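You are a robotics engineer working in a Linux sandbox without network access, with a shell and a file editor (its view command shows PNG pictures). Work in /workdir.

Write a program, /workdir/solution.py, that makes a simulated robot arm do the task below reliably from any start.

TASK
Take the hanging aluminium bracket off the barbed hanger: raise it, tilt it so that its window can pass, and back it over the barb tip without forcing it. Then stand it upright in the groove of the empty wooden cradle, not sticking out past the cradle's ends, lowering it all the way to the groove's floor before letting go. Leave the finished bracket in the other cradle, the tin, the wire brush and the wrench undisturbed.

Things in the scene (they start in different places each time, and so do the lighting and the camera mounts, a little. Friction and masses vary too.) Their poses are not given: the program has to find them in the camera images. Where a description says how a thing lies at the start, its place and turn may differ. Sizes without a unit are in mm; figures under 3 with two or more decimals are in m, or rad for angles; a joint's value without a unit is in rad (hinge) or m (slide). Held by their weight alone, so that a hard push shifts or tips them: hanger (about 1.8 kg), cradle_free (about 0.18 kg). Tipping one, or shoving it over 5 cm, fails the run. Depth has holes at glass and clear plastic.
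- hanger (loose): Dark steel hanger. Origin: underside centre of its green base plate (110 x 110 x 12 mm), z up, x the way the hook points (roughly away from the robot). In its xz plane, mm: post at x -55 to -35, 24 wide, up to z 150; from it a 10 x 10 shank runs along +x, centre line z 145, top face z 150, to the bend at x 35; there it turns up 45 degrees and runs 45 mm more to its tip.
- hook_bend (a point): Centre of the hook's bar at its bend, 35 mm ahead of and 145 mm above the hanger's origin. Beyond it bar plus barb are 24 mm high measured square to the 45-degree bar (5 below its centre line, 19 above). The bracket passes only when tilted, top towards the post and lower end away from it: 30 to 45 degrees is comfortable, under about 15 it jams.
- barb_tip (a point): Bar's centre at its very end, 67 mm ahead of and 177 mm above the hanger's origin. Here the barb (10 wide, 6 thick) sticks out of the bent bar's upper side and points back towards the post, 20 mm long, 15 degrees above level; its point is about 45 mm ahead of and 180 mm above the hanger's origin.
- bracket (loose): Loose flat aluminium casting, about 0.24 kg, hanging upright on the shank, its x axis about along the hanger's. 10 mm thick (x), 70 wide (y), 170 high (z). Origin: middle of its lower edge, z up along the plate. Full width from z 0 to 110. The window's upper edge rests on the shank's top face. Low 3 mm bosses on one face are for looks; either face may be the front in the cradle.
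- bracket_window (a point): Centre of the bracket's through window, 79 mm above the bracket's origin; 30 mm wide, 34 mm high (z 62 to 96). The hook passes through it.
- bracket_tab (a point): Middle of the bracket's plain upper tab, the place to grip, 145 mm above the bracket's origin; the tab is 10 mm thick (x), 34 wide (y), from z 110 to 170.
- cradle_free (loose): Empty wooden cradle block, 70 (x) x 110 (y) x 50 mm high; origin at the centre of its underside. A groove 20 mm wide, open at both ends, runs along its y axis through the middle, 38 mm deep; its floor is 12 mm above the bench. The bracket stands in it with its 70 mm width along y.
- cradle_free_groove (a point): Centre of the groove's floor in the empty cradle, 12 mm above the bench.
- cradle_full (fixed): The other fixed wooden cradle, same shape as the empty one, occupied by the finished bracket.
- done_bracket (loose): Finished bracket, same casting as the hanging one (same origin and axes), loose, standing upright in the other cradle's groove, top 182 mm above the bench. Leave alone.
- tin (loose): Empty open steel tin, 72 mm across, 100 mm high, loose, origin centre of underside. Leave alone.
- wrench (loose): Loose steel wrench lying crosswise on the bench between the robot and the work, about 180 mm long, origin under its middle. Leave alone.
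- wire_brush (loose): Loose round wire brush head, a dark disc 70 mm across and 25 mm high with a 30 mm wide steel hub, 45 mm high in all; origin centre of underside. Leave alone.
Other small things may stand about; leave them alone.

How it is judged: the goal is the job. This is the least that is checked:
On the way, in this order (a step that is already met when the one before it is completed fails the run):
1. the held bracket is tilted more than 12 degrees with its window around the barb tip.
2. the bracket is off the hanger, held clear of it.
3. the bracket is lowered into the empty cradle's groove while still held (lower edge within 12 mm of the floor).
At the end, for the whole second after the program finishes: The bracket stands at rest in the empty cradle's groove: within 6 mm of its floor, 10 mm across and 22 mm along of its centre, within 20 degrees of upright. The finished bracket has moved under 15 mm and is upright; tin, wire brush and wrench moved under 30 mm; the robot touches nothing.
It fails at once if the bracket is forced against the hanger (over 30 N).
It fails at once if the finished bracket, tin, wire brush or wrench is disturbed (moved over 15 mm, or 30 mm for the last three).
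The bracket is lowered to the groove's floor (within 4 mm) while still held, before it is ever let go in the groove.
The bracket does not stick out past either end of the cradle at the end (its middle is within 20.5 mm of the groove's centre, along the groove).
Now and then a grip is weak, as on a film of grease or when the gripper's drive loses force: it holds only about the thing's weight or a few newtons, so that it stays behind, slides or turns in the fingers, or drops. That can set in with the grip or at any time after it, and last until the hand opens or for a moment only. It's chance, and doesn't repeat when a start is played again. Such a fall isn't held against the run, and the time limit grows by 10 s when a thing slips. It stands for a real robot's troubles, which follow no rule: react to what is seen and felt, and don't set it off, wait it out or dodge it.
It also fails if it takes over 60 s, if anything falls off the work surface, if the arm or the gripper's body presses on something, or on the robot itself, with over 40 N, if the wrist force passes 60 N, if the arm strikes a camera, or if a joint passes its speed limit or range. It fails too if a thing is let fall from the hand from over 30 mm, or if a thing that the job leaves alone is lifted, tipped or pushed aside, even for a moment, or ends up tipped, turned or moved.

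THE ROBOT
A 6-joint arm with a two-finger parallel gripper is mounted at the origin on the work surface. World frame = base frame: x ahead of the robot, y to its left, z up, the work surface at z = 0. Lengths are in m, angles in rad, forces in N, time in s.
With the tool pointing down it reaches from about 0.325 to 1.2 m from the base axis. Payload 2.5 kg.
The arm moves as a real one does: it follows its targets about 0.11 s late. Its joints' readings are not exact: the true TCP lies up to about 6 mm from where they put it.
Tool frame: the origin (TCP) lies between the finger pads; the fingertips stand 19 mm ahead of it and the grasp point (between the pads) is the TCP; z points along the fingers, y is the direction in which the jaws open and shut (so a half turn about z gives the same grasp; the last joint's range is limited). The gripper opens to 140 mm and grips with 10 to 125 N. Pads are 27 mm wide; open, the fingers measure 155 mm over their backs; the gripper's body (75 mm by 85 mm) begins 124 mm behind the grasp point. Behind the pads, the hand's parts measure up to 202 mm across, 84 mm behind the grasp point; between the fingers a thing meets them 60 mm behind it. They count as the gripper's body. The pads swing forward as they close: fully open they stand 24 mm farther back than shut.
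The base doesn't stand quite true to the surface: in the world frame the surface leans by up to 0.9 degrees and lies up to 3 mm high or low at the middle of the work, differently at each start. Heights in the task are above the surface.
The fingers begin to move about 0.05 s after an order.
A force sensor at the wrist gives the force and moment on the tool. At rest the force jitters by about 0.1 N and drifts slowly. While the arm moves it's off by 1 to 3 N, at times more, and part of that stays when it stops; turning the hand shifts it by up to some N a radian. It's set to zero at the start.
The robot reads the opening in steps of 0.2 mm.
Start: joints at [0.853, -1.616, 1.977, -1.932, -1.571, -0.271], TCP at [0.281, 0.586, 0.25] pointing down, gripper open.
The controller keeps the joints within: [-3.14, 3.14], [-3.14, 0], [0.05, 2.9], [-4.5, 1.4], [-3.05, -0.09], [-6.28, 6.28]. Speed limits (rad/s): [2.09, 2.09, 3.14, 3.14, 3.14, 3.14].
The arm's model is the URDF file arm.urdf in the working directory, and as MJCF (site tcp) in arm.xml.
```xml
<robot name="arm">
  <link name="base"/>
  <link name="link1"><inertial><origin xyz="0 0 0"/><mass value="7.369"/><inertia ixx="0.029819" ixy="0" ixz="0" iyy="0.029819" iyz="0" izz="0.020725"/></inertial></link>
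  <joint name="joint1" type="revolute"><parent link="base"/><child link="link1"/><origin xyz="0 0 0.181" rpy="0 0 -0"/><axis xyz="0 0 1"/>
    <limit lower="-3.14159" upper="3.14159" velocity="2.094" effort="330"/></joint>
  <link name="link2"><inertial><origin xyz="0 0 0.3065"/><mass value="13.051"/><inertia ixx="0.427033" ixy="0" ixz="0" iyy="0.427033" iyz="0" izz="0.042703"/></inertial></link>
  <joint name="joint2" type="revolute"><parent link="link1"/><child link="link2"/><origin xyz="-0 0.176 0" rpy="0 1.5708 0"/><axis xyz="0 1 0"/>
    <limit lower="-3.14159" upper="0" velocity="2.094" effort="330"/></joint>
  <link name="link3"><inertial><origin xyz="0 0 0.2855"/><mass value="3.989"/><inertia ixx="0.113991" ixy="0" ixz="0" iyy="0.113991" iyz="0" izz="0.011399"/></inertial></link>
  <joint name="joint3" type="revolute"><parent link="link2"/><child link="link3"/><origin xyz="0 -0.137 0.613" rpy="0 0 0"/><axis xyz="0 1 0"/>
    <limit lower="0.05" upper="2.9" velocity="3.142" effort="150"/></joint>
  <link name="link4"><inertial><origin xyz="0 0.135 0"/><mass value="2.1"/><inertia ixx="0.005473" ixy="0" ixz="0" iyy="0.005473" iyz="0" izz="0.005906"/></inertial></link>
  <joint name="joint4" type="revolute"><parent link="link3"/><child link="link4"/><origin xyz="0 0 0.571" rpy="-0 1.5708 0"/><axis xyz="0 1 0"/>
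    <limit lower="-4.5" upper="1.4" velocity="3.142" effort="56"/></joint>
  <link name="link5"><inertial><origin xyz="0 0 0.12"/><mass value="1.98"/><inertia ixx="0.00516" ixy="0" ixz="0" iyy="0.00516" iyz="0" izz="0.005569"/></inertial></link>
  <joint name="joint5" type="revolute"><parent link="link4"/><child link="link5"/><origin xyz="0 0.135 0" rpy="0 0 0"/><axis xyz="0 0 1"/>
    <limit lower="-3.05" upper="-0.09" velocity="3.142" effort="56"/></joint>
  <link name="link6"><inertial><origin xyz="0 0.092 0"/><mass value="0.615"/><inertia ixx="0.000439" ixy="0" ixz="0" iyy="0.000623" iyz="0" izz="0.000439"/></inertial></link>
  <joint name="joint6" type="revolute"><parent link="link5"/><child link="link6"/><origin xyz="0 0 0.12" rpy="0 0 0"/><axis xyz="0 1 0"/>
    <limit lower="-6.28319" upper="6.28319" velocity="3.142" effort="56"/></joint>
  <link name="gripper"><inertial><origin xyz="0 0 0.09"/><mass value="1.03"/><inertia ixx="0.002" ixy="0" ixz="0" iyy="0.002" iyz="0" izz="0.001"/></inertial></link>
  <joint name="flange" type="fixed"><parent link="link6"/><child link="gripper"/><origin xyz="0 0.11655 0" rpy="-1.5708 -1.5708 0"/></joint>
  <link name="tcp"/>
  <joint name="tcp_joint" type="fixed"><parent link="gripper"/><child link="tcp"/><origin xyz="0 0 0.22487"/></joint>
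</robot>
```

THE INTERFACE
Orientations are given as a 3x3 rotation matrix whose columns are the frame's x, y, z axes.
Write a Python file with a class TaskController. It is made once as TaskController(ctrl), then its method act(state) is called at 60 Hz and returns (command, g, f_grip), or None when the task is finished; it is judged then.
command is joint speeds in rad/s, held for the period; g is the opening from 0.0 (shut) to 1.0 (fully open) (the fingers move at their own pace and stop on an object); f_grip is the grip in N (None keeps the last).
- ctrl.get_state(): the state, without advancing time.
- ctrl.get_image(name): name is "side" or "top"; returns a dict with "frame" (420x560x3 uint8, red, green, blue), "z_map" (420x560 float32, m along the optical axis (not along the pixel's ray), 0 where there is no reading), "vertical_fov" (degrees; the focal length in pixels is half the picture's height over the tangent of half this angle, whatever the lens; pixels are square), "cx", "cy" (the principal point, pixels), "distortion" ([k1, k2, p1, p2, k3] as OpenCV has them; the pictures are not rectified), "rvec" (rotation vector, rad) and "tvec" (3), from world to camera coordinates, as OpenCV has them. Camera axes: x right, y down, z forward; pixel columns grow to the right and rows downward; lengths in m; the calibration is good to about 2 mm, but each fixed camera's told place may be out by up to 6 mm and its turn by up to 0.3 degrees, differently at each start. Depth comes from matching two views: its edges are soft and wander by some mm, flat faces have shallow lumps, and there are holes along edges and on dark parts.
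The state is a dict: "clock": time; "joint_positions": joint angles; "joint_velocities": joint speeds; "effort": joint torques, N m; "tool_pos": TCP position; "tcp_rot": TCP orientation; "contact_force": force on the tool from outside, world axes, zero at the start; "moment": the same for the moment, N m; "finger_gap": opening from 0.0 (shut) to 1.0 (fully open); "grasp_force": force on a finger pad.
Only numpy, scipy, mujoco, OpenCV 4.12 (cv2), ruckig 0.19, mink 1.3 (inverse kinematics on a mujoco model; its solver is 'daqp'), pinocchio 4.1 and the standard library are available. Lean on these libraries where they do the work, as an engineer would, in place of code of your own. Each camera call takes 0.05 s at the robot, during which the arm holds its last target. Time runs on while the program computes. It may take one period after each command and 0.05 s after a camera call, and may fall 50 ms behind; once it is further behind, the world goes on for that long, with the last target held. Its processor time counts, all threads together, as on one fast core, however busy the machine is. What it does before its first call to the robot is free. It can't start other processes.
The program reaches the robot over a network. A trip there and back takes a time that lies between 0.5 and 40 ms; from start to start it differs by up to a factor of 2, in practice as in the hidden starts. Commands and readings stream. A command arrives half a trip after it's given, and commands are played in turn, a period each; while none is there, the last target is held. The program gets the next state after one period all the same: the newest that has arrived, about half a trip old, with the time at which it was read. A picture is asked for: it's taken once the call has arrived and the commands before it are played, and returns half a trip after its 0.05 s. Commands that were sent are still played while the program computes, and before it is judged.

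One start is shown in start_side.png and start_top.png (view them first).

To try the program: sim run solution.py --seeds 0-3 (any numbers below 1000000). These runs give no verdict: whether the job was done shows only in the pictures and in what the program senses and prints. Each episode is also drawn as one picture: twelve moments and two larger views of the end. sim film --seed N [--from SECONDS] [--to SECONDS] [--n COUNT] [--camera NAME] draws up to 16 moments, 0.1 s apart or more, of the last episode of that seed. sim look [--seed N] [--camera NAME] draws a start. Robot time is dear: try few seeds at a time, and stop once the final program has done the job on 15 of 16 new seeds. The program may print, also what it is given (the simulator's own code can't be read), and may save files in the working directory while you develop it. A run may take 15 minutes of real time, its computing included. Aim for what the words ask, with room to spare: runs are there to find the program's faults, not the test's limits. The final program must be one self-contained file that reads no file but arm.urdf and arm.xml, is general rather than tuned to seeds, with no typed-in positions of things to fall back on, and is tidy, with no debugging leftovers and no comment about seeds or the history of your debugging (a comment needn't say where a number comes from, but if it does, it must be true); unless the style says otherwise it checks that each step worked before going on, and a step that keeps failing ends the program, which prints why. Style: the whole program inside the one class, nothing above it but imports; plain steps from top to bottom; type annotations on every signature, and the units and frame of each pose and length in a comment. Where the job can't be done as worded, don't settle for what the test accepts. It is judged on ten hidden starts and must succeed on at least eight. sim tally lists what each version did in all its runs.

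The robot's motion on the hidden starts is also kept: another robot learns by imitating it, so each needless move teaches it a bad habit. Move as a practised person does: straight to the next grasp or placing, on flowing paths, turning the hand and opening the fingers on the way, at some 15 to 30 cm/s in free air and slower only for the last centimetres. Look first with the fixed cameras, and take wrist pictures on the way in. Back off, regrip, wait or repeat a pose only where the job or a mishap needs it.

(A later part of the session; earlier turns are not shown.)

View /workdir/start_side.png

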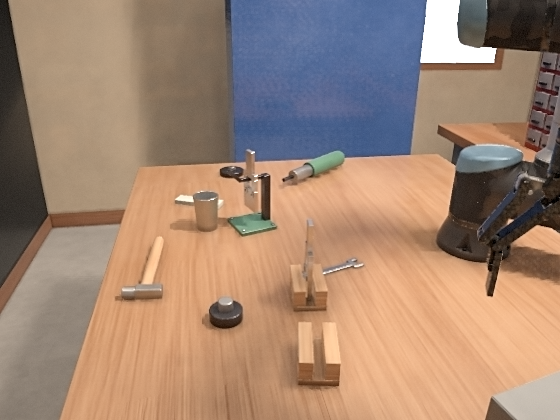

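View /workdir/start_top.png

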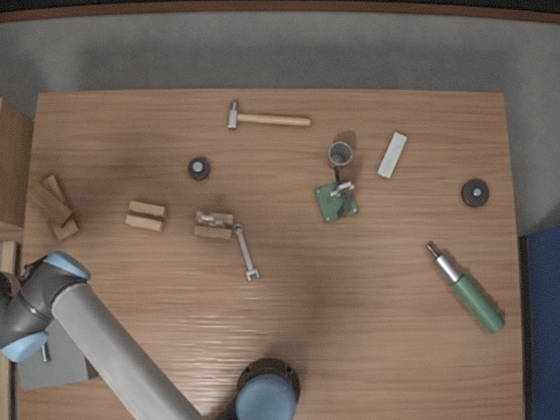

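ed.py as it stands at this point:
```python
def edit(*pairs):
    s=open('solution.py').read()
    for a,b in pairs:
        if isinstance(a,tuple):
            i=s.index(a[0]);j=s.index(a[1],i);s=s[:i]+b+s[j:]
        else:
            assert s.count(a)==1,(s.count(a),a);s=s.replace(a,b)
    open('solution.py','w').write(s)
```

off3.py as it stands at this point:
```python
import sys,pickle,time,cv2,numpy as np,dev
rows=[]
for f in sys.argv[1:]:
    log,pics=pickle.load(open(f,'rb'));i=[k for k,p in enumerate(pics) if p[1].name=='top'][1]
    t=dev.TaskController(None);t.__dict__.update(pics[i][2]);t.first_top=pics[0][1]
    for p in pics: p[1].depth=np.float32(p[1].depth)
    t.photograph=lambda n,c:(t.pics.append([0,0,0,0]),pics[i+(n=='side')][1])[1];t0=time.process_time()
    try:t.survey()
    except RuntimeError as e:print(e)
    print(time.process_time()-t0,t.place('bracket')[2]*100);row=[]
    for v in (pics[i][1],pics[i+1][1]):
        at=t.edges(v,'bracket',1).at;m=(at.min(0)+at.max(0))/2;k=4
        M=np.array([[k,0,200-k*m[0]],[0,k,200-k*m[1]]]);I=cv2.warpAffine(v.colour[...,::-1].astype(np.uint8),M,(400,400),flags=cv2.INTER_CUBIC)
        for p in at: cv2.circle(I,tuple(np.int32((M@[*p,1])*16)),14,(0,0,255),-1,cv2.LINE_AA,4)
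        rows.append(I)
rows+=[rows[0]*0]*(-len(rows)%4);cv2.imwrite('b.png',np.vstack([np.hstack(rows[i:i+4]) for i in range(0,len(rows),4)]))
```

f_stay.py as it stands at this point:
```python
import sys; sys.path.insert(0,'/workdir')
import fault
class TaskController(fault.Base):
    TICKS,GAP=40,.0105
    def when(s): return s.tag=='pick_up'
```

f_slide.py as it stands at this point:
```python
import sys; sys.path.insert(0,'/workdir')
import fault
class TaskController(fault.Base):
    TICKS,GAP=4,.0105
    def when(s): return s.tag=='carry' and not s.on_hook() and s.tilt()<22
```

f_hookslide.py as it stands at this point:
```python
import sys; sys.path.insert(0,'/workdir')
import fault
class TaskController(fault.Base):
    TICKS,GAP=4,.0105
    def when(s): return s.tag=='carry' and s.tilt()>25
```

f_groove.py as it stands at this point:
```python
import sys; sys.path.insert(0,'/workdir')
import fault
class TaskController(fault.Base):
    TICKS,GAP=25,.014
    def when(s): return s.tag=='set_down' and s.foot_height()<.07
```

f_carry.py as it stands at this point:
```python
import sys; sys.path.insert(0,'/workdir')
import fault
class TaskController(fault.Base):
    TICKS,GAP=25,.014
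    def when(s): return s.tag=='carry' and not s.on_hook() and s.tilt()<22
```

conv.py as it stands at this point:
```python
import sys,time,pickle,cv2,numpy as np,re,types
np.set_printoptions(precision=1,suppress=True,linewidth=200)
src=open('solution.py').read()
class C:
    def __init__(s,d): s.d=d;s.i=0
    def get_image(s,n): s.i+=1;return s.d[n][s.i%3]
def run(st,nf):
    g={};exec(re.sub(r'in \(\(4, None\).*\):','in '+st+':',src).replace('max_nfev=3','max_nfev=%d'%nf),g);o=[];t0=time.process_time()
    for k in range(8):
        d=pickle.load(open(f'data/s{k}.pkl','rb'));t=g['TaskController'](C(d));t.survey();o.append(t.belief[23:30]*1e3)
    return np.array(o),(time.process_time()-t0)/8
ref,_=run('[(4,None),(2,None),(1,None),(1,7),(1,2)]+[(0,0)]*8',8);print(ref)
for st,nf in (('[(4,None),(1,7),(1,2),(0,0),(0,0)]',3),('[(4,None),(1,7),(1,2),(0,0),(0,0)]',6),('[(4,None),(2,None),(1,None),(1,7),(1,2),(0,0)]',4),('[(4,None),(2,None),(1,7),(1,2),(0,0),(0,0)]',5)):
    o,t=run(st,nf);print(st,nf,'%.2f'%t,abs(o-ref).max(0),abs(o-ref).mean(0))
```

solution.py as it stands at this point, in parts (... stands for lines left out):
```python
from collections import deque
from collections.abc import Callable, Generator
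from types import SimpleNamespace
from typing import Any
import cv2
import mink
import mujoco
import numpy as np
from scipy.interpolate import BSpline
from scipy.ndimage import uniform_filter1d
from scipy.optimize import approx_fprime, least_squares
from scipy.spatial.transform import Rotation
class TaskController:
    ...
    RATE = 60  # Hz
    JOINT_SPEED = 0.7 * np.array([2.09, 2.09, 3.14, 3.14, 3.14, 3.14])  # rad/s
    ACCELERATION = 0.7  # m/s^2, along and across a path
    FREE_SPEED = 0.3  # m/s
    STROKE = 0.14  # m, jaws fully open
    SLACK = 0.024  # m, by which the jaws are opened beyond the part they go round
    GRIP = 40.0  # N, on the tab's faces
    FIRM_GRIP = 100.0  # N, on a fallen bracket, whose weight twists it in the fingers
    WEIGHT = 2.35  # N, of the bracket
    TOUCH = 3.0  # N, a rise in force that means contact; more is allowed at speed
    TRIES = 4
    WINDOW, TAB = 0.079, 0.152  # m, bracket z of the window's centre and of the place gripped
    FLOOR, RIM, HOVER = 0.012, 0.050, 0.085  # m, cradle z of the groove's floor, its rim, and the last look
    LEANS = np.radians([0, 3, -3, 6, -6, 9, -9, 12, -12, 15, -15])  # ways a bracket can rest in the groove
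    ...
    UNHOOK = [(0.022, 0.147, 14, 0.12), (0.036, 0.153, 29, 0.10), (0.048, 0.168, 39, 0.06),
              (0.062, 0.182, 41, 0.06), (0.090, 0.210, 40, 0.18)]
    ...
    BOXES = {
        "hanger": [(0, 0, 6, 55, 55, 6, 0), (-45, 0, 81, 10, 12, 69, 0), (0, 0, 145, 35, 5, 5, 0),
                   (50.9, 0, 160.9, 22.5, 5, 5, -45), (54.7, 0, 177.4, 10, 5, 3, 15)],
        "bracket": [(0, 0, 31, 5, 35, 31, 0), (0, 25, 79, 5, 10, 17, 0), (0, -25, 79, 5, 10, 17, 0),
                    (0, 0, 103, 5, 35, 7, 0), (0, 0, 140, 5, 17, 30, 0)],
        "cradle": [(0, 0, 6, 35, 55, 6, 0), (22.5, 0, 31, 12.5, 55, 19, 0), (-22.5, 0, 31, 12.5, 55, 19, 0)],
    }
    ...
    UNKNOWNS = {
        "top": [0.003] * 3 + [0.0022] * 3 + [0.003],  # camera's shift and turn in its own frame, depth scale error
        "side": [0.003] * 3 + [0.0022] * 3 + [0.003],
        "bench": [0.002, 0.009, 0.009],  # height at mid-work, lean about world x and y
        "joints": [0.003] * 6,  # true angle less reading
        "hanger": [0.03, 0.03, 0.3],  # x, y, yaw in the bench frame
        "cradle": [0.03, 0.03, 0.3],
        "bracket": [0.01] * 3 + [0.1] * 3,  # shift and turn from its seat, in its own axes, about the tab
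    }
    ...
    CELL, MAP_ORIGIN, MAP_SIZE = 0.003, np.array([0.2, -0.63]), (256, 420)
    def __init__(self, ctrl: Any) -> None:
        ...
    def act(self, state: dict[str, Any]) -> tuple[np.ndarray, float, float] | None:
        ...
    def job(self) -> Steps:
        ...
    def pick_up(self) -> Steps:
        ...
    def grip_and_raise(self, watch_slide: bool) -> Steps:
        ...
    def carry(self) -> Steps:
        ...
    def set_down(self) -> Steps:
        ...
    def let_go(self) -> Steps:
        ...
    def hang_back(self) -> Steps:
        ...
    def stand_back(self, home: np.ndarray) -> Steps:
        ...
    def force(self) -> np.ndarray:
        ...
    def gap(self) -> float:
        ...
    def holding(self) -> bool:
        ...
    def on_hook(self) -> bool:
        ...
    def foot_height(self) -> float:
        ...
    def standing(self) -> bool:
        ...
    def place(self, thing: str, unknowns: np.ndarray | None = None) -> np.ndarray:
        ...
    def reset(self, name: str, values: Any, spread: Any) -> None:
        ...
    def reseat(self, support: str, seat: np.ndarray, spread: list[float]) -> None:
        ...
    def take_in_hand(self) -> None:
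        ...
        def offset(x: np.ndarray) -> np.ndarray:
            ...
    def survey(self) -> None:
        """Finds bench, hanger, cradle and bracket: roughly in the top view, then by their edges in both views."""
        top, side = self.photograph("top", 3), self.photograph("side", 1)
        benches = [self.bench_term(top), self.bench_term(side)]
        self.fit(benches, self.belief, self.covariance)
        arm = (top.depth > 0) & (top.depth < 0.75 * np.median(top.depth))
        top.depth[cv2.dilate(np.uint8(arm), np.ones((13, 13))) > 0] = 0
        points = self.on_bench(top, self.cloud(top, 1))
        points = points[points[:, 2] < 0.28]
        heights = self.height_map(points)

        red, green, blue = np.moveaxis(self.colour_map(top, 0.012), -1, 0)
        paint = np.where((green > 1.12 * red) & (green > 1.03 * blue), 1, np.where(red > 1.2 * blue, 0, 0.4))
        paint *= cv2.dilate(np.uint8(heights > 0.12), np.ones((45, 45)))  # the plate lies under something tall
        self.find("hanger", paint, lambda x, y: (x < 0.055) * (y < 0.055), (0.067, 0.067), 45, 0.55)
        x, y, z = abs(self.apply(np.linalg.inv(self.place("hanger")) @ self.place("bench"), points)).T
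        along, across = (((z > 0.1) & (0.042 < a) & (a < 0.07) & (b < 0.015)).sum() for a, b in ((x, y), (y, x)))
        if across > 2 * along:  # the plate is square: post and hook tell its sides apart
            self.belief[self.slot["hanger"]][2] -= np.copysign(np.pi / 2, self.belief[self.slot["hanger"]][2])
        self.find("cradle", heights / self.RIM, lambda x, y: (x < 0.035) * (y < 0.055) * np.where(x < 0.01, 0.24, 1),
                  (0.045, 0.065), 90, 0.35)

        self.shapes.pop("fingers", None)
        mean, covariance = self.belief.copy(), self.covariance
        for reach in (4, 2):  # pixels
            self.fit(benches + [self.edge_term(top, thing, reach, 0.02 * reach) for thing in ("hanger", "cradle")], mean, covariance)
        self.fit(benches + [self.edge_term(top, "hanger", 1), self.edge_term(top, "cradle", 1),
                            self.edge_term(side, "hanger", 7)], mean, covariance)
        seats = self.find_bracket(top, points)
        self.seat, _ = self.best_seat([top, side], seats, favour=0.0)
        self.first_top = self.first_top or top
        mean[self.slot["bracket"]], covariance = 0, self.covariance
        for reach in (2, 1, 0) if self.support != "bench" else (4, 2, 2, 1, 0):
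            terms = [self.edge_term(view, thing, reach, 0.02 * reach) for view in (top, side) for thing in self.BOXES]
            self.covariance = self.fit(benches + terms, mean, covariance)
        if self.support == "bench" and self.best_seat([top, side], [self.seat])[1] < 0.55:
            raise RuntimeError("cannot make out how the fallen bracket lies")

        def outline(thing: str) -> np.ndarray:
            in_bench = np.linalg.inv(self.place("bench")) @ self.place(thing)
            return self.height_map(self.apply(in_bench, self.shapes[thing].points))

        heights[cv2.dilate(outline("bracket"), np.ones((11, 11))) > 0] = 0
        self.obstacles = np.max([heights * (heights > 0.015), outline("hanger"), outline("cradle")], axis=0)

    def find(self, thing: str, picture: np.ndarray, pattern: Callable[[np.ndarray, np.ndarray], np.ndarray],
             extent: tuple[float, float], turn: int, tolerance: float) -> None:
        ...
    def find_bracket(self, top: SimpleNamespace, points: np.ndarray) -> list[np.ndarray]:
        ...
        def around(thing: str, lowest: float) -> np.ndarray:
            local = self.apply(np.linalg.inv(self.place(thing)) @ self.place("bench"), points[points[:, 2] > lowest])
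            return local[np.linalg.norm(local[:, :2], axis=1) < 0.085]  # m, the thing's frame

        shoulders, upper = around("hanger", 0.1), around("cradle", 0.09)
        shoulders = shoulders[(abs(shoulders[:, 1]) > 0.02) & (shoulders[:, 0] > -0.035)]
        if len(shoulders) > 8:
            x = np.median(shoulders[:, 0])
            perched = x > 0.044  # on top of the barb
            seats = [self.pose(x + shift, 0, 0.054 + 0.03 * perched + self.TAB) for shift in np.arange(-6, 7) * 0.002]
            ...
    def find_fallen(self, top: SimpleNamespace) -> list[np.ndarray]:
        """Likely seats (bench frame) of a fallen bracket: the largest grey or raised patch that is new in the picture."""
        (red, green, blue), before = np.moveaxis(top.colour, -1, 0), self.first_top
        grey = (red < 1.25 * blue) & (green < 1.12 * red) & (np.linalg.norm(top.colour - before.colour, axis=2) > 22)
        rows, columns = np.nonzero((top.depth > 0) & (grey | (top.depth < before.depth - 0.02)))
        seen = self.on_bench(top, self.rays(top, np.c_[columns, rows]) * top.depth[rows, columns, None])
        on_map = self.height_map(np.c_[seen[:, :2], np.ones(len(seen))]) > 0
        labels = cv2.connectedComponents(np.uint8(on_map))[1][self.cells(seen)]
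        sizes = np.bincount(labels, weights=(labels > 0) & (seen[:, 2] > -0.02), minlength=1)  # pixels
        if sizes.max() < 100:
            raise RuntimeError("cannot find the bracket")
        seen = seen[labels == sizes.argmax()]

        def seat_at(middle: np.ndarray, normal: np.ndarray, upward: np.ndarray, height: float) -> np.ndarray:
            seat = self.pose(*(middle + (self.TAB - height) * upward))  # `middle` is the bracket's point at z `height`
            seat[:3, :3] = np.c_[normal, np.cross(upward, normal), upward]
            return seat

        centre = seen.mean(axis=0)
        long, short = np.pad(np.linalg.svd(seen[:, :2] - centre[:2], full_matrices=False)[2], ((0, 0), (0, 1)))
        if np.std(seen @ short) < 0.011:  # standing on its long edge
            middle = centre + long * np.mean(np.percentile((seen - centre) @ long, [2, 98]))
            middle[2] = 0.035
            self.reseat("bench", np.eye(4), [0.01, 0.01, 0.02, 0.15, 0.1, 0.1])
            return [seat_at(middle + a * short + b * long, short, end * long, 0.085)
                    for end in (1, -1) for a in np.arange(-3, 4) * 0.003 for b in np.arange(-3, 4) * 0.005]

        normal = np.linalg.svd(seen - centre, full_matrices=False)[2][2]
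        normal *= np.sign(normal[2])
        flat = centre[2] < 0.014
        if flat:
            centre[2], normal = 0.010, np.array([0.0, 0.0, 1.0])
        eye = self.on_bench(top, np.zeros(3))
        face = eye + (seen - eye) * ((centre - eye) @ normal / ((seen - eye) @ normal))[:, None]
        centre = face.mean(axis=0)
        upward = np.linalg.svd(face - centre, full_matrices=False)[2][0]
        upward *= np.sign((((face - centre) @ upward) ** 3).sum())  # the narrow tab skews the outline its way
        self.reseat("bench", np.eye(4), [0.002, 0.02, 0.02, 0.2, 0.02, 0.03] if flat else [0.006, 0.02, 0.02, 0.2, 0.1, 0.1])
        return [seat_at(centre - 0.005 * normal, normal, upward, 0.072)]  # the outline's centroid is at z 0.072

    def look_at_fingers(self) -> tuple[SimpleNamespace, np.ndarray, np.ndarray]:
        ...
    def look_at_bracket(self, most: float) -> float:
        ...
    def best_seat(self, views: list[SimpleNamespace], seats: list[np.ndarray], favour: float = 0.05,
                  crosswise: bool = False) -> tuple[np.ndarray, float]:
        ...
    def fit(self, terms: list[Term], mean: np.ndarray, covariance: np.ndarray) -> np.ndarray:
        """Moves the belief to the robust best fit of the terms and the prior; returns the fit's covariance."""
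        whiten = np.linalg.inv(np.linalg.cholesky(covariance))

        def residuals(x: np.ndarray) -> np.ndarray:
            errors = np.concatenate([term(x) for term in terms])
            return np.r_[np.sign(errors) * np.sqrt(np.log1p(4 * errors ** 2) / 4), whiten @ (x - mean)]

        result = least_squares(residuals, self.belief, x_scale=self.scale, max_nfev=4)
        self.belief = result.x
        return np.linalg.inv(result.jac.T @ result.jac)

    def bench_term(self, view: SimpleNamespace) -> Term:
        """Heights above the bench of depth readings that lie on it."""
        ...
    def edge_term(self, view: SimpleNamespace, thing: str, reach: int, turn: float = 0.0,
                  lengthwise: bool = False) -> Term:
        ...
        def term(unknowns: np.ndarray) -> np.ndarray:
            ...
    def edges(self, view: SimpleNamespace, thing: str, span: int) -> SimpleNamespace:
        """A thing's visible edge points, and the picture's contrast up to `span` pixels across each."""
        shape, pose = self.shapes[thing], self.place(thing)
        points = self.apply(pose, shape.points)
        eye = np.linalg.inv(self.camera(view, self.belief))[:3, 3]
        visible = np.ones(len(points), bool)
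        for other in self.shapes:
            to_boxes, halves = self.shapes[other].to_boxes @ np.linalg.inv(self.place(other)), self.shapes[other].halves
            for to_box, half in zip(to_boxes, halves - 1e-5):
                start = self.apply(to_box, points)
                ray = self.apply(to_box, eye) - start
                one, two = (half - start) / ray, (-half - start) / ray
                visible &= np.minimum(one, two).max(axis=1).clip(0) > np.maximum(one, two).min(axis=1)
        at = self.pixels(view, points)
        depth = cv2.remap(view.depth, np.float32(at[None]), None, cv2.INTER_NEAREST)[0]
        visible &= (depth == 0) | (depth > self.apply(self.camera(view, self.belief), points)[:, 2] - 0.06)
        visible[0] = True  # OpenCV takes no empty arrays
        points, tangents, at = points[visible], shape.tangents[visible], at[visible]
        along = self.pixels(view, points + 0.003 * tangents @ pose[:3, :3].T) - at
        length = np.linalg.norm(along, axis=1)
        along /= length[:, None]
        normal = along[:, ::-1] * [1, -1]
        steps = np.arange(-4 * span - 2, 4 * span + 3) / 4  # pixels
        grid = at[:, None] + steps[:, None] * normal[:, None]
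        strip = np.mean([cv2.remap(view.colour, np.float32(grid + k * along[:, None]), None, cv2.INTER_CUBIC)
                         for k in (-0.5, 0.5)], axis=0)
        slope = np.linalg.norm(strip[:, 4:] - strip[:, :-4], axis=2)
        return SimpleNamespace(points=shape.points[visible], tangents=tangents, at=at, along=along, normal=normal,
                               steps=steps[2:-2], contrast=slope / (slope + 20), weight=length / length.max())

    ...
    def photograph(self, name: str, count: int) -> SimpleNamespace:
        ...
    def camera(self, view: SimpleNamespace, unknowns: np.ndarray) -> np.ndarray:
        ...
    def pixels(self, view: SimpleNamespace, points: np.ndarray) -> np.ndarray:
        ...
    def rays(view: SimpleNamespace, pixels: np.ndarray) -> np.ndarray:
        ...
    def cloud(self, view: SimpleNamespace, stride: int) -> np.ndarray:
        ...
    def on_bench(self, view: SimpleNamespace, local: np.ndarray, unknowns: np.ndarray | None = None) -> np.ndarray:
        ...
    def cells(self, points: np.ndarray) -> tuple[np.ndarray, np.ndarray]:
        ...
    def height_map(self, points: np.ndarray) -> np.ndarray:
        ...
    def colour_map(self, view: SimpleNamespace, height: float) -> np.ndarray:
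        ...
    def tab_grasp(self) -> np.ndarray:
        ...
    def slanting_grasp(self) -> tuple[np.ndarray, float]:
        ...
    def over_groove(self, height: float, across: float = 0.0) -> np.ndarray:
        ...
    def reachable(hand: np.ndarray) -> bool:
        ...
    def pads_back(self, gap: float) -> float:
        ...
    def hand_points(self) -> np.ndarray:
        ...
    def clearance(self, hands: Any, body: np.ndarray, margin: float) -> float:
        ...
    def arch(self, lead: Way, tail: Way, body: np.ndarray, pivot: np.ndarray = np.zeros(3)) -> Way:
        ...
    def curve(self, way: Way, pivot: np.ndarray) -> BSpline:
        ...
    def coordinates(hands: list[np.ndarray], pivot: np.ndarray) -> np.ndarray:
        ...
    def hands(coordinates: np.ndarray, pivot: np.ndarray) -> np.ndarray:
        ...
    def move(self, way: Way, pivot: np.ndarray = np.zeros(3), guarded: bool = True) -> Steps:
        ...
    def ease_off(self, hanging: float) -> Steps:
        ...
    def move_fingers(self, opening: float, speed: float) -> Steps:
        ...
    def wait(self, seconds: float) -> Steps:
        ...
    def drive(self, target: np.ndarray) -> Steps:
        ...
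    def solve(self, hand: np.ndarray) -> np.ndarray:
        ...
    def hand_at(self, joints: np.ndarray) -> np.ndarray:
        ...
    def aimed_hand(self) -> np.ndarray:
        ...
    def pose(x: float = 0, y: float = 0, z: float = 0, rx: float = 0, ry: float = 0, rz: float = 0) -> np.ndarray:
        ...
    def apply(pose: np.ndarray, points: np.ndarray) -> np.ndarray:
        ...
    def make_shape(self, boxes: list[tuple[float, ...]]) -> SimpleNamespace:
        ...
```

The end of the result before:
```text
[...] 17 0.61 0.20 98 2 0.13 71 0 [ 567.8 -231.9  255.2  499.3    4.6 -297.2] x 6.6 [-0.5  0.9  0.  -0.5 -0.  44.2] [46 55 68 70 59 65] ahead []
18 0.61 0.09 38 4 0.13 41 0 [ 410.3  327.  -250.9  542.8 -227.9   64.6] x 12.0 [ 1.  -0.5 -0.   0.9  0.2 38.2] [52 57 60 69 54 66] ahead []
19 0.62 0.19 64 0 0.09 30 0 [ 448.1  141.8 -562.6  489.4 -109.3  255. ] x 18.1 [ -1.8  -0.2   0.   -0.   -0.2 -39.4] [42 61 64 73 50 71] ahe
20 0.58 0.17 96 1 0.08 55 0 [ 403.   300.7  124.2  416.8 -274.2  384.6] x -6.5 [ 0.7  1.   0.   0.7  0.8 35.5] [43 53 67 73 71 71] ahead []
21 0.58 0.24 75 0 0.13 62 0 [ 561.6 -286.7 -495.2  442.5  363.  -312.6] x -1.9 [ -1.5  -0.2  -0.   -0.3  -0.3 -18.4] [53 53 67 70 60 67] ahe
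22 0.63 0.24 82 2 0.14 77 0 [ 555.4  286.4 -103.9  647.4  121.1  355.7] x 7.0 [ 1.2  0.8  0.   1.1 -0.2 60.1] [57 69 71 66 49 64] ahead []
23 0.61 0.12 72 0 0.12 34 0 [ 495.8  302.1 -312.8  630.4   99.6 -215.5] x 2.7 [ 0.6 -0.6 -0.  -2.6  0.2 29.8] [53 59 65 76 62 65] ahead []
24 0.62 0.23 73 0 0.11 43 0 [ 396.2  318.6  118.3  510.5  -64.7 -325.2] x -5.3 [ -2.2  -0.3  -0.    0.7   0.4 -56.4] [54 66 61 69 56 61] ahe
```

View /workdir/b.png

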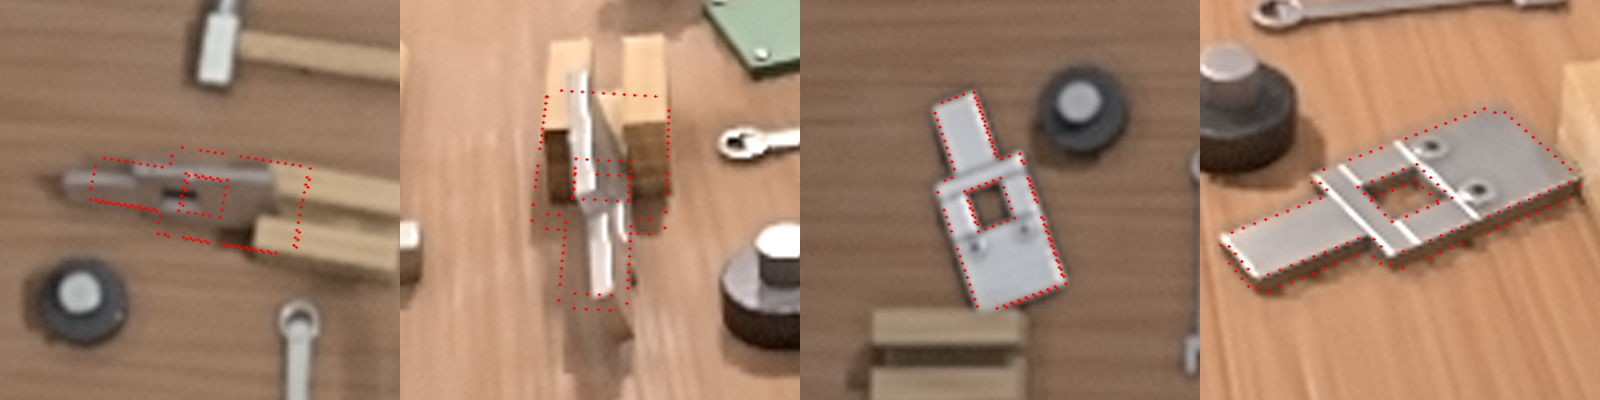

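```bash
cd /workdir; cat > v8.py <<'E'
import sys,pickle,cv2,numpy as np,solution
np.set_printoptions(precision=1,suppress=True,linewidth=220)
class C:
    def __init__(s,d): s.d=d;s.i=0
    def get_image(s,n): s.i+=1;return s.d[n][s.i%len(s.d[n])]
class T(solution.TaskController):
    def fit(s,*a):
        r=super().fit(*a);print(s.belief[23:26]*1e3,s.belief[29:]*1e3);return r
rows=[]
for k in (2,19):
    t=T(C(pickle.load(open(f'data/s{k}.pkl','rb'))));t.survey();print()
    for v,z in((t.first_top,7),(t.photograph('side',1),3.6)):
        at=np.vstack([t.edges(v,x,1).at for x in('hanger','bracket')]);m=(at.min(0)+at.max(0))/2
        M=np.array([[z,0,240-z*m[0]],[0,z,280-z*m[1]]]);I=cv2.warpAffine(v.colour[...,::-1].astype(np.uint8),M,(480,560),flags=cv2.INTER_CUBIC)
        for p in at: cv2.circle(I,tuple(np.int32((M@[*p,1])*16)),14,(0,0,255),-1,cv2.LINE_AA,4)
        rows.append(I)
cv2.imwrite('b.png',np.hstack(rows))
E
export OMP_NUM_THREADS=1 OPENBLAS_NUM_THREADS=1; python v8.py
```

View /workdir/b.png

```text
[0. 0. 0.] [0. 0. 0. 0. 0. 0.]
[ 510.6  322.2 -230.3] [0. 0. 0. 0. 0. 0.]
[ 510.5  322.1 -230.4] [0. 0. 0. 0. 0. 0.]
[ 509.4  322.7 -226.5] [0. 0. 0. 0. 0. 0.]
[ 509.2  323.  -223.9] [  0.5   0.5   0.   -0.4  -2.2 -30.3]
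[ 509.3  323.1 -225.9] [  0.8   0.2  -0.   -0.9  -2.5 -42. ]
[ 509.2  323.2 -228. ] [  0.5  -0.3  -0.   -1.1  -1.6 -48.5]

[0. 0. 0.] [0. 0. 0. 0. 0. 0.]
[ 446.3  144.5 -598.1] [0. 0. 0. 0. 0. 0.]
[ 446.4  144.5 -602.9] [0. 0. 0. 0. 0. 0.]
[ 447.9  142.5 -583. ] [0. 0. 0. 0. 0. 0.]
[ 448.3  141.9 -564.2] [ -2.    0.7   0.   -0.2   0.2 -37.7]
[ 448.3  141.9 -563.7] [ -1.7  -0.1   0.   -1.3  -0.1 -39.6]
[ 448.1  141.8 -562.6] [ -1.8  -0.2   0.   -0.   -0.2 -39.4]
```

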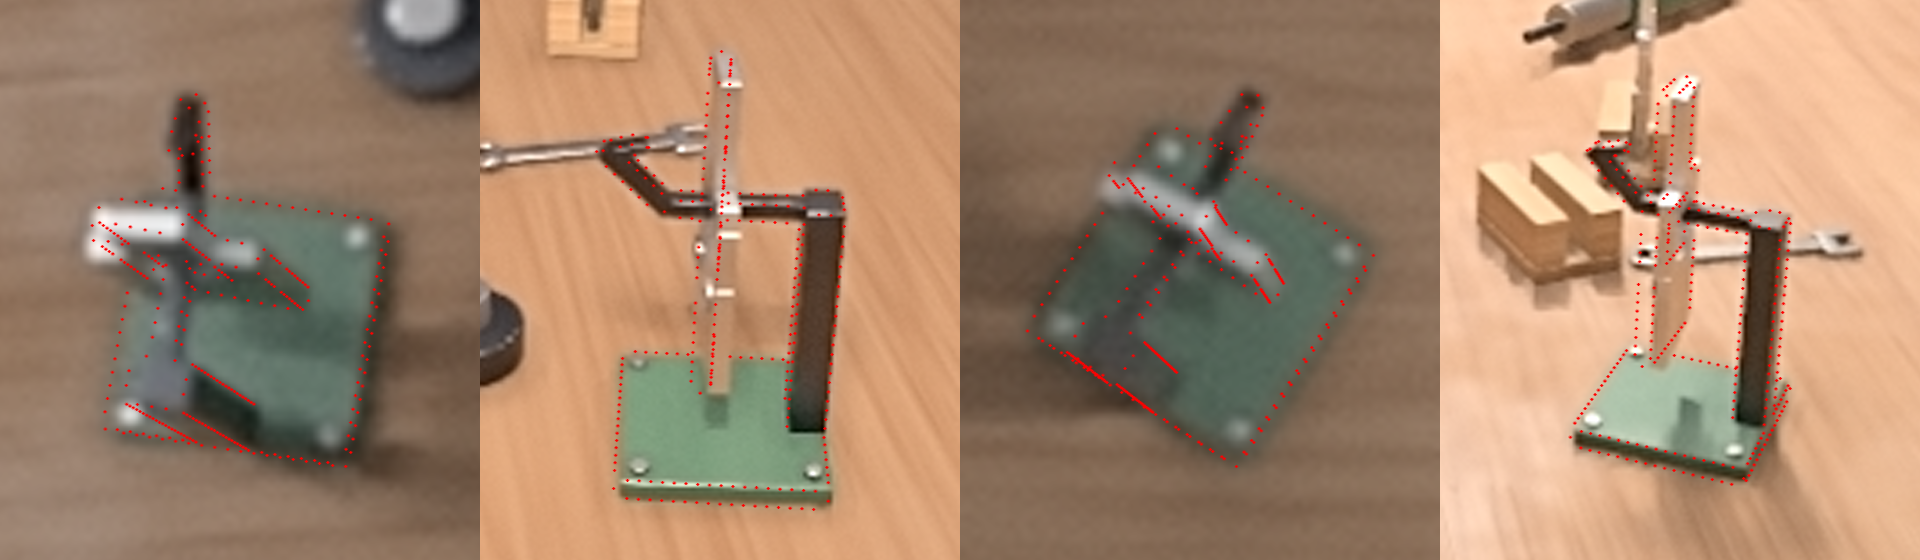

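```bash
cd /workdir; python - <<'E'
from ed import edit
edit(("""            seats = [self.pose(x + shift, 0, 0.054 + 0.03 * perched + self.TAB) for shift in np.arange(-6, 7) * 0.002]""",
"""            seats = [self.pose(x + shift, 0, 0.054 + 0.03 * perched + self.TAB, rz=yaw)
                     for shift in np.arange(-5, 6) * 0.002 for yaw in (-0.05, 0, 0.05)]"""),
("""        self.fit(benches + [self.edge_term(top, "hanger", 1), self.edge_term(top, "cradle", 1),
                            self.edge_term(side, "hanger", 7)], mean, covariance)
""","""        for reach, turn in ((7, 0.0), (2, 0.06)):  # pixels, rad
            self.fit(benches + [self.edge_term(top, "hanger", 1, turn), self.edge_term(top, "cradle", 1),
                                self.edge_term(side, "hanger", reach, turn)], mean, covariance)
"""),
("for reach in (4, 2):  # pixels\n            self.fit(benches + [self.edge_term(top, thing, reach, 0.02 * reach) for thing in (\"hanger\", \"cradle\")], mean, covariance)",
 "self.fit(benches + [self.edge_term(top, thing, 4, 0.08) for thing in (\"hanger\", \"cradle\")], mean, covariance)"))
E
cat > conv.py <<'E'
import sys,time,pickle,cv2,numpy as np
from multiprocessing import Pool
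np.set_printoptions(precision=1,suppress=True,linewidth=220)
src=open('solution.py').read();S=list(range(8))+list(range(13,45))
class C:
    def __init__(s,d): s.d=d;s.i=0
    def get_image(s,n): s.i+=1;return s.d[n][s.i%len(s.d[n])]
def run(subs):
    s=src
    for a,b in subs: assert a in s;s=s.replace(a,b)
    g={};exec(s,g);h={};exec(src,h);o=[];T=0
    for k in S:
        d=pickle.load(open(f'data/s{k}.pkl','rb'));t=g['TaskController'](C(d));t0=time.process_time();t.survey();T+=time.process_time()-t0;sc=[]
        for v in(t.first_top,t.photograph('side',1)):
            for th in('hanger','bracket','cradle'):
                e=h['TaskController'].edges(t,v,th,1);sc.append(100*e.contrast[:,3:6].max(1)@e.weight/e.weight.sum())
        o.append(np.r_[t.belief[23:29]*1e3,(np.linalg.inv(t.place('hanger'))@t.place('bracket'))[0,3]*1e3,sc])
    return np.array(o),T/len(S)
ch="slope = np.linalg.norm(strip[:, 4:] - strip[:, :-4], axis=2)"
def chroma(k): return (ch,f"strip=np.dstack([strip,{k}*strip/(strip.mean(2,keepdims=True)+15)]);"+ch)
V={'base':[],'nfev8':[('max_nfev=4','max_nfev=8')],'ch150':[chroma(150)],'ch300':[chroma(300)]}
R=Pool(4).map(run,V.values());A=np.array([r[0] for r in R]);med=np.median(A,0)
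for n,(o,T) in zip(V,R):
    d=abs(o-med)[:,:7];print(n,'%.2f'%T,o[:,7:].mean(0),o[:,7:].min(0),d.max(0),[S[i] for i in d.argmax(0)],'s2',o[2,[2,6]],'s19',o[S.index(19),[2,6]])
E
export OMP_NUM_THREADS=1 OPENBLAS_NUM_THREADS=1; python conv.py
```

```text
base 0.64 [50.9 61.  66.4 73.1 60.6 66.5] [41.4 53.6 60.1 65.  49.4 61.3] [ 0.9  0.5 21.9  0.3  0.3  2.1  4.6] [25, 7, 25, 28, 25, 4, 19] s2 [-216.4    7.5] s19 [-550.3   15.8]
nfev8 0.97 [50.8 61.  66.4 73.1 60.8 66.5] [41.2 53.5 60.  65.  49.4 61.3] [ 0.6  0.9 10.9  0.7  0.3  2.   0.5] [7, 4, 25, 4, 4, 29, 30] s2 [-215.9    7.5] s19 [-541.3   11.1]
ch150 0.65 [50.8 61.2 66.4 73.1 60.8 66.5] [41.1 53.6 59.8 65.1 49.4 61.3] [ 0.7  0.4 10.9  0.4  0.2  1.5  0.5] [7, 7, 25, 28, 34, 34, 28] s2 [-213.7    7.5] s19 [-544.    11.2]
ch300 0.65 [50.6 61.3 66.3 73.  60.9 66.5] [40.9 53.5 59.7 64.8 49.4 61.3] [ 1.2  0.9 11.8  0.5  1.   3.3  1.3] [36, 7, 25, 36, 38, 21, 3] s2 [-214.9    7.5] s19 [-541.5   11.2]
```

```bash
cd /workdir; python - <<'E'
from ed import edit
edit(("        slope = np.linalg.norm(strip","        strip = np.dstack([strip, 150 * strip / (strip.mean(axis=2, keepdims=True) + 15)])  # hue counts, as shadows have none\n        slope = np.linalg.norm(strip"),
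("        on_map = self.height_map(np.c_","""        x, y, _ = abs(self.apply(np.linalg.inv(self.place("cradle")) @ self.place("bench"), seen)).T
        seen = seen[grey[rows, columns] | (x > 0.04) | (y > 0.06)]  # a nudged cradle is new too
        on_map = self.height_map(np.c_"""))
E
export OMP_NUM_THREADS=1 OPENBLAS_NUM_THREADS=1; python off3.py data/d_15030238505.pkl
(sim run f_stay.py --seeds 22; sim run f_slide.py --seeds 23;  sim run f_hookslide.py --seeds 24; sim run f_groove.py --seeds 25-26; sim run f_carry.py --seeds 21,27,28) | grep -v "drawn"
```

```text
 seat 0 0.51
 seat 0 0.57
 survey bench H [ 560.2 -120.9  176.1] C [685.9  12.6 190.2] B [748.5 115.6 -57.3]
0.7728321579999999 [30.6 -1.9 95.2 -5.7]
seed 22: ran (15.22 s, 0.65 s of it while the program computed)
  peaks (forces smoothed over 0.04 s; joint_speed as a share of its limit): {'wrist_N': 9.73, 'joint_speed': 0.41}
  printed:
     seat 20 0.62
     survey hanger H [ 555.3  286.3 -110.3] C [647.2 121.  355.8] B [  8.3   1.  133. ]
     aim [-2.6 -1.2  3.5]
     FAULT at 4.38
     seat 4 0.55
     look hanger [  8.3   0.9 142.8] -> [  8.    1.  132.9] slide 0.010000000000000007 F [-0.2  0.2  0.2] grasp 0
    Weak grip (squeezing 0 N, carrying 0.3 N, slid 10 mm).
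     look hanger [  8.2   0.9 142.6] -> [  7.6   0.9 142.6] slide 0.0 F [-0.1  0.  -2.2] grasp 39
     look cradle [-0.3  0.2 84.8] -> [ 2.3 -1.1 84.8] slide 0.0 F [ 0.2 -0.1 -2.8] grasp 39
     ease True [-0.1  0.1 12.2] [ 0.  -0.5  0.1] 0.23s
     seat 0 0.55
    13.9 s: the bracket stands in the cradle.
      data/d_15243455568.pkl
1 run
seed 23: ran (12.87 s, 0.62 s of it while the program computed)
  peaks (forces smoothed over 0.04 s; joint_speed as a share of its limit): {'wrist_N': 24.99, 'joint_speed': 0.42}
  printed:
     seat 20 0.64
     survey hanger H [ 495.9  302.2 -316.2] C [ 630.4  100.3 -217. ] B [  3.4  -0.6 133. ]
     aim [-1.6 -0.4  1.1]
     look hanger [  3.4  -0.8 142.5] -> [  2.9  -0.9 142.5] slide 0.0 F [ 0.1  0.6 -2.6] grasp 39
     FAULT at 7.40
     look cradle [-0.4 -0.1 84.8] -> [-0.3 -0.4 85.2] slide 0.0 F [ 0.   0.3 -3.4] grasp 43
     ease True [-0.1  0.  23.1] [ 0.5  0.2 -0.3] 0.67s
     seat 0 0.63
    11.5 s: the bracket stands in the cradle.
      data/d_15258658422.pkl
1 run
seed 24: ran (24.42 s, 1.12 s of it while the program computed)
  peaks (forces smoothed over 0.04 s; joint_speed as a share of its limit): {'wrist_N': 6.03, 'joint_speed': 0.35}
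  printed:
     seat 27 0.64
     survey hanger H [396.2 318.4 130.1] C [ 510.6  -64.8 -324.3] B [ -7.5  -0.1 133. ]
     aim [-5.1  2.1 -0.3]
     look hanger [ -7.5  -0.  142.5] -> [ -7.   -0.1 142.5] slide 0.0 F [-0.4 -0.1 -2.6] grasp 40
     FAULT at 5.57
    7.8 s: the bracket caught on the hook
     seat 23 0.68
     survey hanger H [400.8 316.9 120.4] C [ 514.   -66.3 -322.8] B [ -7.5   0.1 133. ]
     aim [-0.2  0.  -0.2]
     look hanger [ -7.5   0.2 142.5] -> [ -7.    0.2 142.7] slide 0.0 F [-0.  -0.1 -2.6] grasp 39
     look cradle [-0.5  0.1 84.9] -> [ 0.9  0.4 85.4] slide 0.0 F [-0.  -0.1 -3.5] grasp 39
     ease True [-0.2 -0.  12. ] [-0.6 -0.2 -0.4] 0.38s
     seat 0 0.60
    23.1 s: the bracket stands in the cradle.
      data/d_15288305163.pkl
1 run
seed 25: ran (27.1 s, 0.65 s of it while the program computed)
  peaks (forces smoothed over 0.04 s; joint_speed as a share of its limit): {'wrist_N': 21.71, 'joint_speed': 0.34}
  printed:
     seat 26 0.67
     survey hanger H [ 530.8 -157.4 -139.6] C [643.8 -44.2 207.7] B [  5.9   0.7 133. ]
     aim [-3.6 -0.3  0.8]
     look hanger [  5.7   0.7 142.6] -> [  5.7   0.7 142.5] slide 0.0 F [-0.5  0.4 -2.4] grasp 39
     look cradle [-0.3  0.3 84.8] -> [ 1.6 -0.3 84.9] slide 0.0 F [-0.3  0.3 -2.7] grasp 40
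     FAULT at 10.03
     ease True [ 0.  -0.1 45.9] [-0.3 -0.1  0.4] 0.73s
    The bracket landed on the groove's rim: shifting.
     ease True [ 5.9  0.2 46. ] [-0.6  0.4  1.1] 0.60s
    The bracket landed on the groove's rim: shifting.
     ease True [-6.1  0.2 46. ] [-0.2  0.8  0.5] 0.67s
    The bracket landed on the groove's rim: shifting.
     ease True [11.7  0.2 46.1] [-0.6  0.7  0.9] 0.60s
    The bracket landed on the groove's rim: shifting.
     ease True [-12.1   0.2  46.1] [-0.1  0.8  0.3] 0.57s
    The bracket landed on the groove's rim: shifting.
    20.2 s: the bracket does not enter the groove
     seat 15 0.69
     look cradle [-0.4  0.3 84.7] -> [ 0.4  0.3 52.9] slide 0.03200000000000002 F [-0.1  0.1 -2.7] grasp 39
     ease False [ 0.3  0.2 50.9] [-0.3 -0.1 -2.3] 1.12s
     ease True [-0.1  0.2 14.3] [-0.3  0.4  0.3] 0.48s
     seat 0 0.64
    25.7 s: the bracket stands in the cradle.
      data/d_15320245719.pkl
seed 26: ran (26.27 s, 0.63 s of it while the program computed)
  peaks (forces smoothed over 0.04 s; joint_speed as a share of its limit): {'wrist_N': 25.3, 'joint_speed': 0.28}
  printed:
     seat 23 0.64
     survey hanger H [614.7  -1.8  54.7] C [ 403.5 -379.3 -275.4] B [ -4.   -0.4 133. ]
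     aim [-1.6 -0.9  1.4]
     look hanger [ -4.1  -0.3 142.5] -> [ -3.7  -0.4 142.6] slide 0.0 F [-0.1  0.4 -2.6] grasp 39
     look cradle [-0.4  0.4 84.9] -> [ 0.8  1.  85. ] slide 0.0 F [ 0.2  0.5 -3. ] grasp 39
     FAULT at 11.21
     ease True [ 0.  -0.  45.9] [0.2 0.3 0.1] 0.62s
    The bracket landed on the groove's rim: shifting.
     ease True [ 5.9  0.2 45.9] [0.2 0.9 1. ] 0.52s
    The bracket landed on the groove's rim: shifting.
     ease True [-6.   0.2 45.9] [0.6 0.8 0.7] 0.53s
    The bracket landed on the groove's rim: shifting.
     ease True [11.7  0.2 46. ] [-0.3  0.8  0.2] 0.48s
    The bracket landed on the groove's rim: shifting.
     ease True [-12.1   0.2  46. ] [ 0.9  0.5 -0.2] 0.38s
    The bracket landed on the groove's rim: shifting.
    20.8 s: the bracket does not enter the groove
     seat 15 0.69
     look cradle [-0.4  0.4 84.8] -> [-0.2  0.5 52.7] slide 0.032000000000000015 F [ 0.1  0.3 -2.9] grasp 39
     ease True [-0.1  0.3 14. ] [0.3 0.6 0.2] 0.38s
     seat 0 0.74
    24.9 s: the bracket stands in the cradle.
      data/d_15315343975.pkl
2 run
seed 21: ran (28.16 s, 1.39 s of it while the program computed)
  peaks (forces smoothed over 0.04 s; joint_speed as a share of its limit): {'wrist_N': 8.37, 'joint_speed': 0.49}
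  printed:
     seat 9 0.61
     survey hanger H [ 561.6 -286.9 -486.1] C [ 442.5  362.9 -311.7] B [ -3.5  -0.4 133. ]
     aim [ 1.3  0.9 -0.6]
     look hanger [ -3.7  -0.5 142.5] -> [ -4.7  -0.5 142.2] slide 0.0 F [ 0.2  0.  -2.5] grasp 39
     FAULT at 10.17
    10.7 s: the bracket slipped out of the fingers
     seat 0 0.77
     seat 0 0.79
     survey bench H [ 560.3 -289.  -493.3] C [ 441.1  361.  -308. ] B [558.1 114.4   4.8]
     aim [-1.  -1.4  0.2]
     look cradle [ 185.9 -199.8   14.1] -> [ 184.5 -198.5    6.6] slide 0.0 F [-0.1 -0.3 -1.7] grasp 98
     look cradle [-0.4 -0.3 84.6] -> [-5.   0.9 86. ] slide 0.0 F [ 0.1 -0.3 -2.6] grasp 98
     ease True [ 0.1 -0.1 16.2] [ 0.1 -0.5  0.5] 0.55s
     seat 2 0.57
    26.7 s: the bracket stands in the cradle.
      data/d_15356606777.pkl
seed 27: ran (28.69 s, 1.36 s of it while the program computed)
  peaks (forces smoothed over 0.04 s; joint_speed as a share of its limit): {'wrist_N': 7.37, 'joint_speed': 0.62}
  printed:
     seat 7 0.65
     survey hanger H [ 459.   248.8 -199.6] C [ 712.7    5.3 -235.1] B [ 13.3  -0.4 133. ]
     aim [-2.6  0.1 -0.3]
     look hanger [ 13.4  -0.3 142.6] -> [ 13.4  -0.3 142.7] slide 0.0 F [-0.1  0.1 -1.9] grasp 39
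     FAULT at 7.64
    8.2 s: the bracket slipped out of the fingers
     seat 0 0.73
     seat 0 0.78
     survey bench H [ 460.8  248.7 -204.2] C [ 716.7    1.6 -363.5] B [693.5 186.1   4. ]
     aim [ 1.1 -4.6 -0.8]
     look cradle [-87.2 164.4  13.7] -> [-84.9 166.    8.1] slide 0.0 F [-0.3  0.9 -1.3] grasp 101
    Weak grip (squeezing 9 N, carrying 1.5 N, slid 0 mm).
     look cradle [-87.2 164.4  13.6] -> [-86.9 164.2  10.6] slide 0.0 F [-0.6  0.7 -1.7] grasp 99
     look cradle [-0.6 -0.1 84.5] -> [-4.6 -0.1 84.1] slide 0.0 F [-0.2  0.7 -2.4] grasp 99
     ease True [ 0.   0.1 13. ] [-0.3  0.7  0.3] 0.23s
     seat 0 0.56
    27.3 s: the bracket stands in the cradle.
      data/d_15359543291.pkl
seed 28: stopped at 32.57 s: the arm or the gripper's body pressed on something with over 40 N (gripper body on tin_c5) (32.57 s, 2.08 s of it while the program computed)
  peaks (forces smoothed over 0.04 s; joint_speed as a share of its limit): {'wrist_N': 39.15, 'joint_speed': 0.36}
  printed:
     seat 25 0.65
     survey hanger H [536.3 302.4 266.9] C [ 653.5 -116.1  130.1] B [ -7.1   0.5 132.9]
     aim [-4.3  2.4 -2.1]
     look hanger [ -7.1   0.6 142.5] -> [ -4.9   0.3 142.3] slide 0.0 F [-0.1  0.3 -2.2] grasp 40
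     FAULT at 7.94
    8.5 s: the bracket slipped out of the fingers
     seat 0 0.83
     seat 0 0.83
     survey bench H [538.5 299.2 259.1] C [ 655.7 -119.3  133. ] B [710.1 -23.5   4.2]
     aim [ 1.5 -2.5  0.1]
     seat 4 0.72
     look cradle [66.8 87.8 13.9] -> [64.6 97.4 10.3] slide 0.010000000000000004 F [ 0.2 -0.   0.1] grasp 0
    Weak grip (squeezing 0 N, carrying 0.0 N, slid 10 mm).
    21.6 s: the fingers closed to 0 mm, not on the bracket
     seat 0 0.83
     seat 0 0.83
     survey bench H [537.  300.  254.7] C [ 654.  -118.9  133.5] B [719.5 -23.5   4.5]
     aim [-0.1  0.  -0. ]
3 run
```

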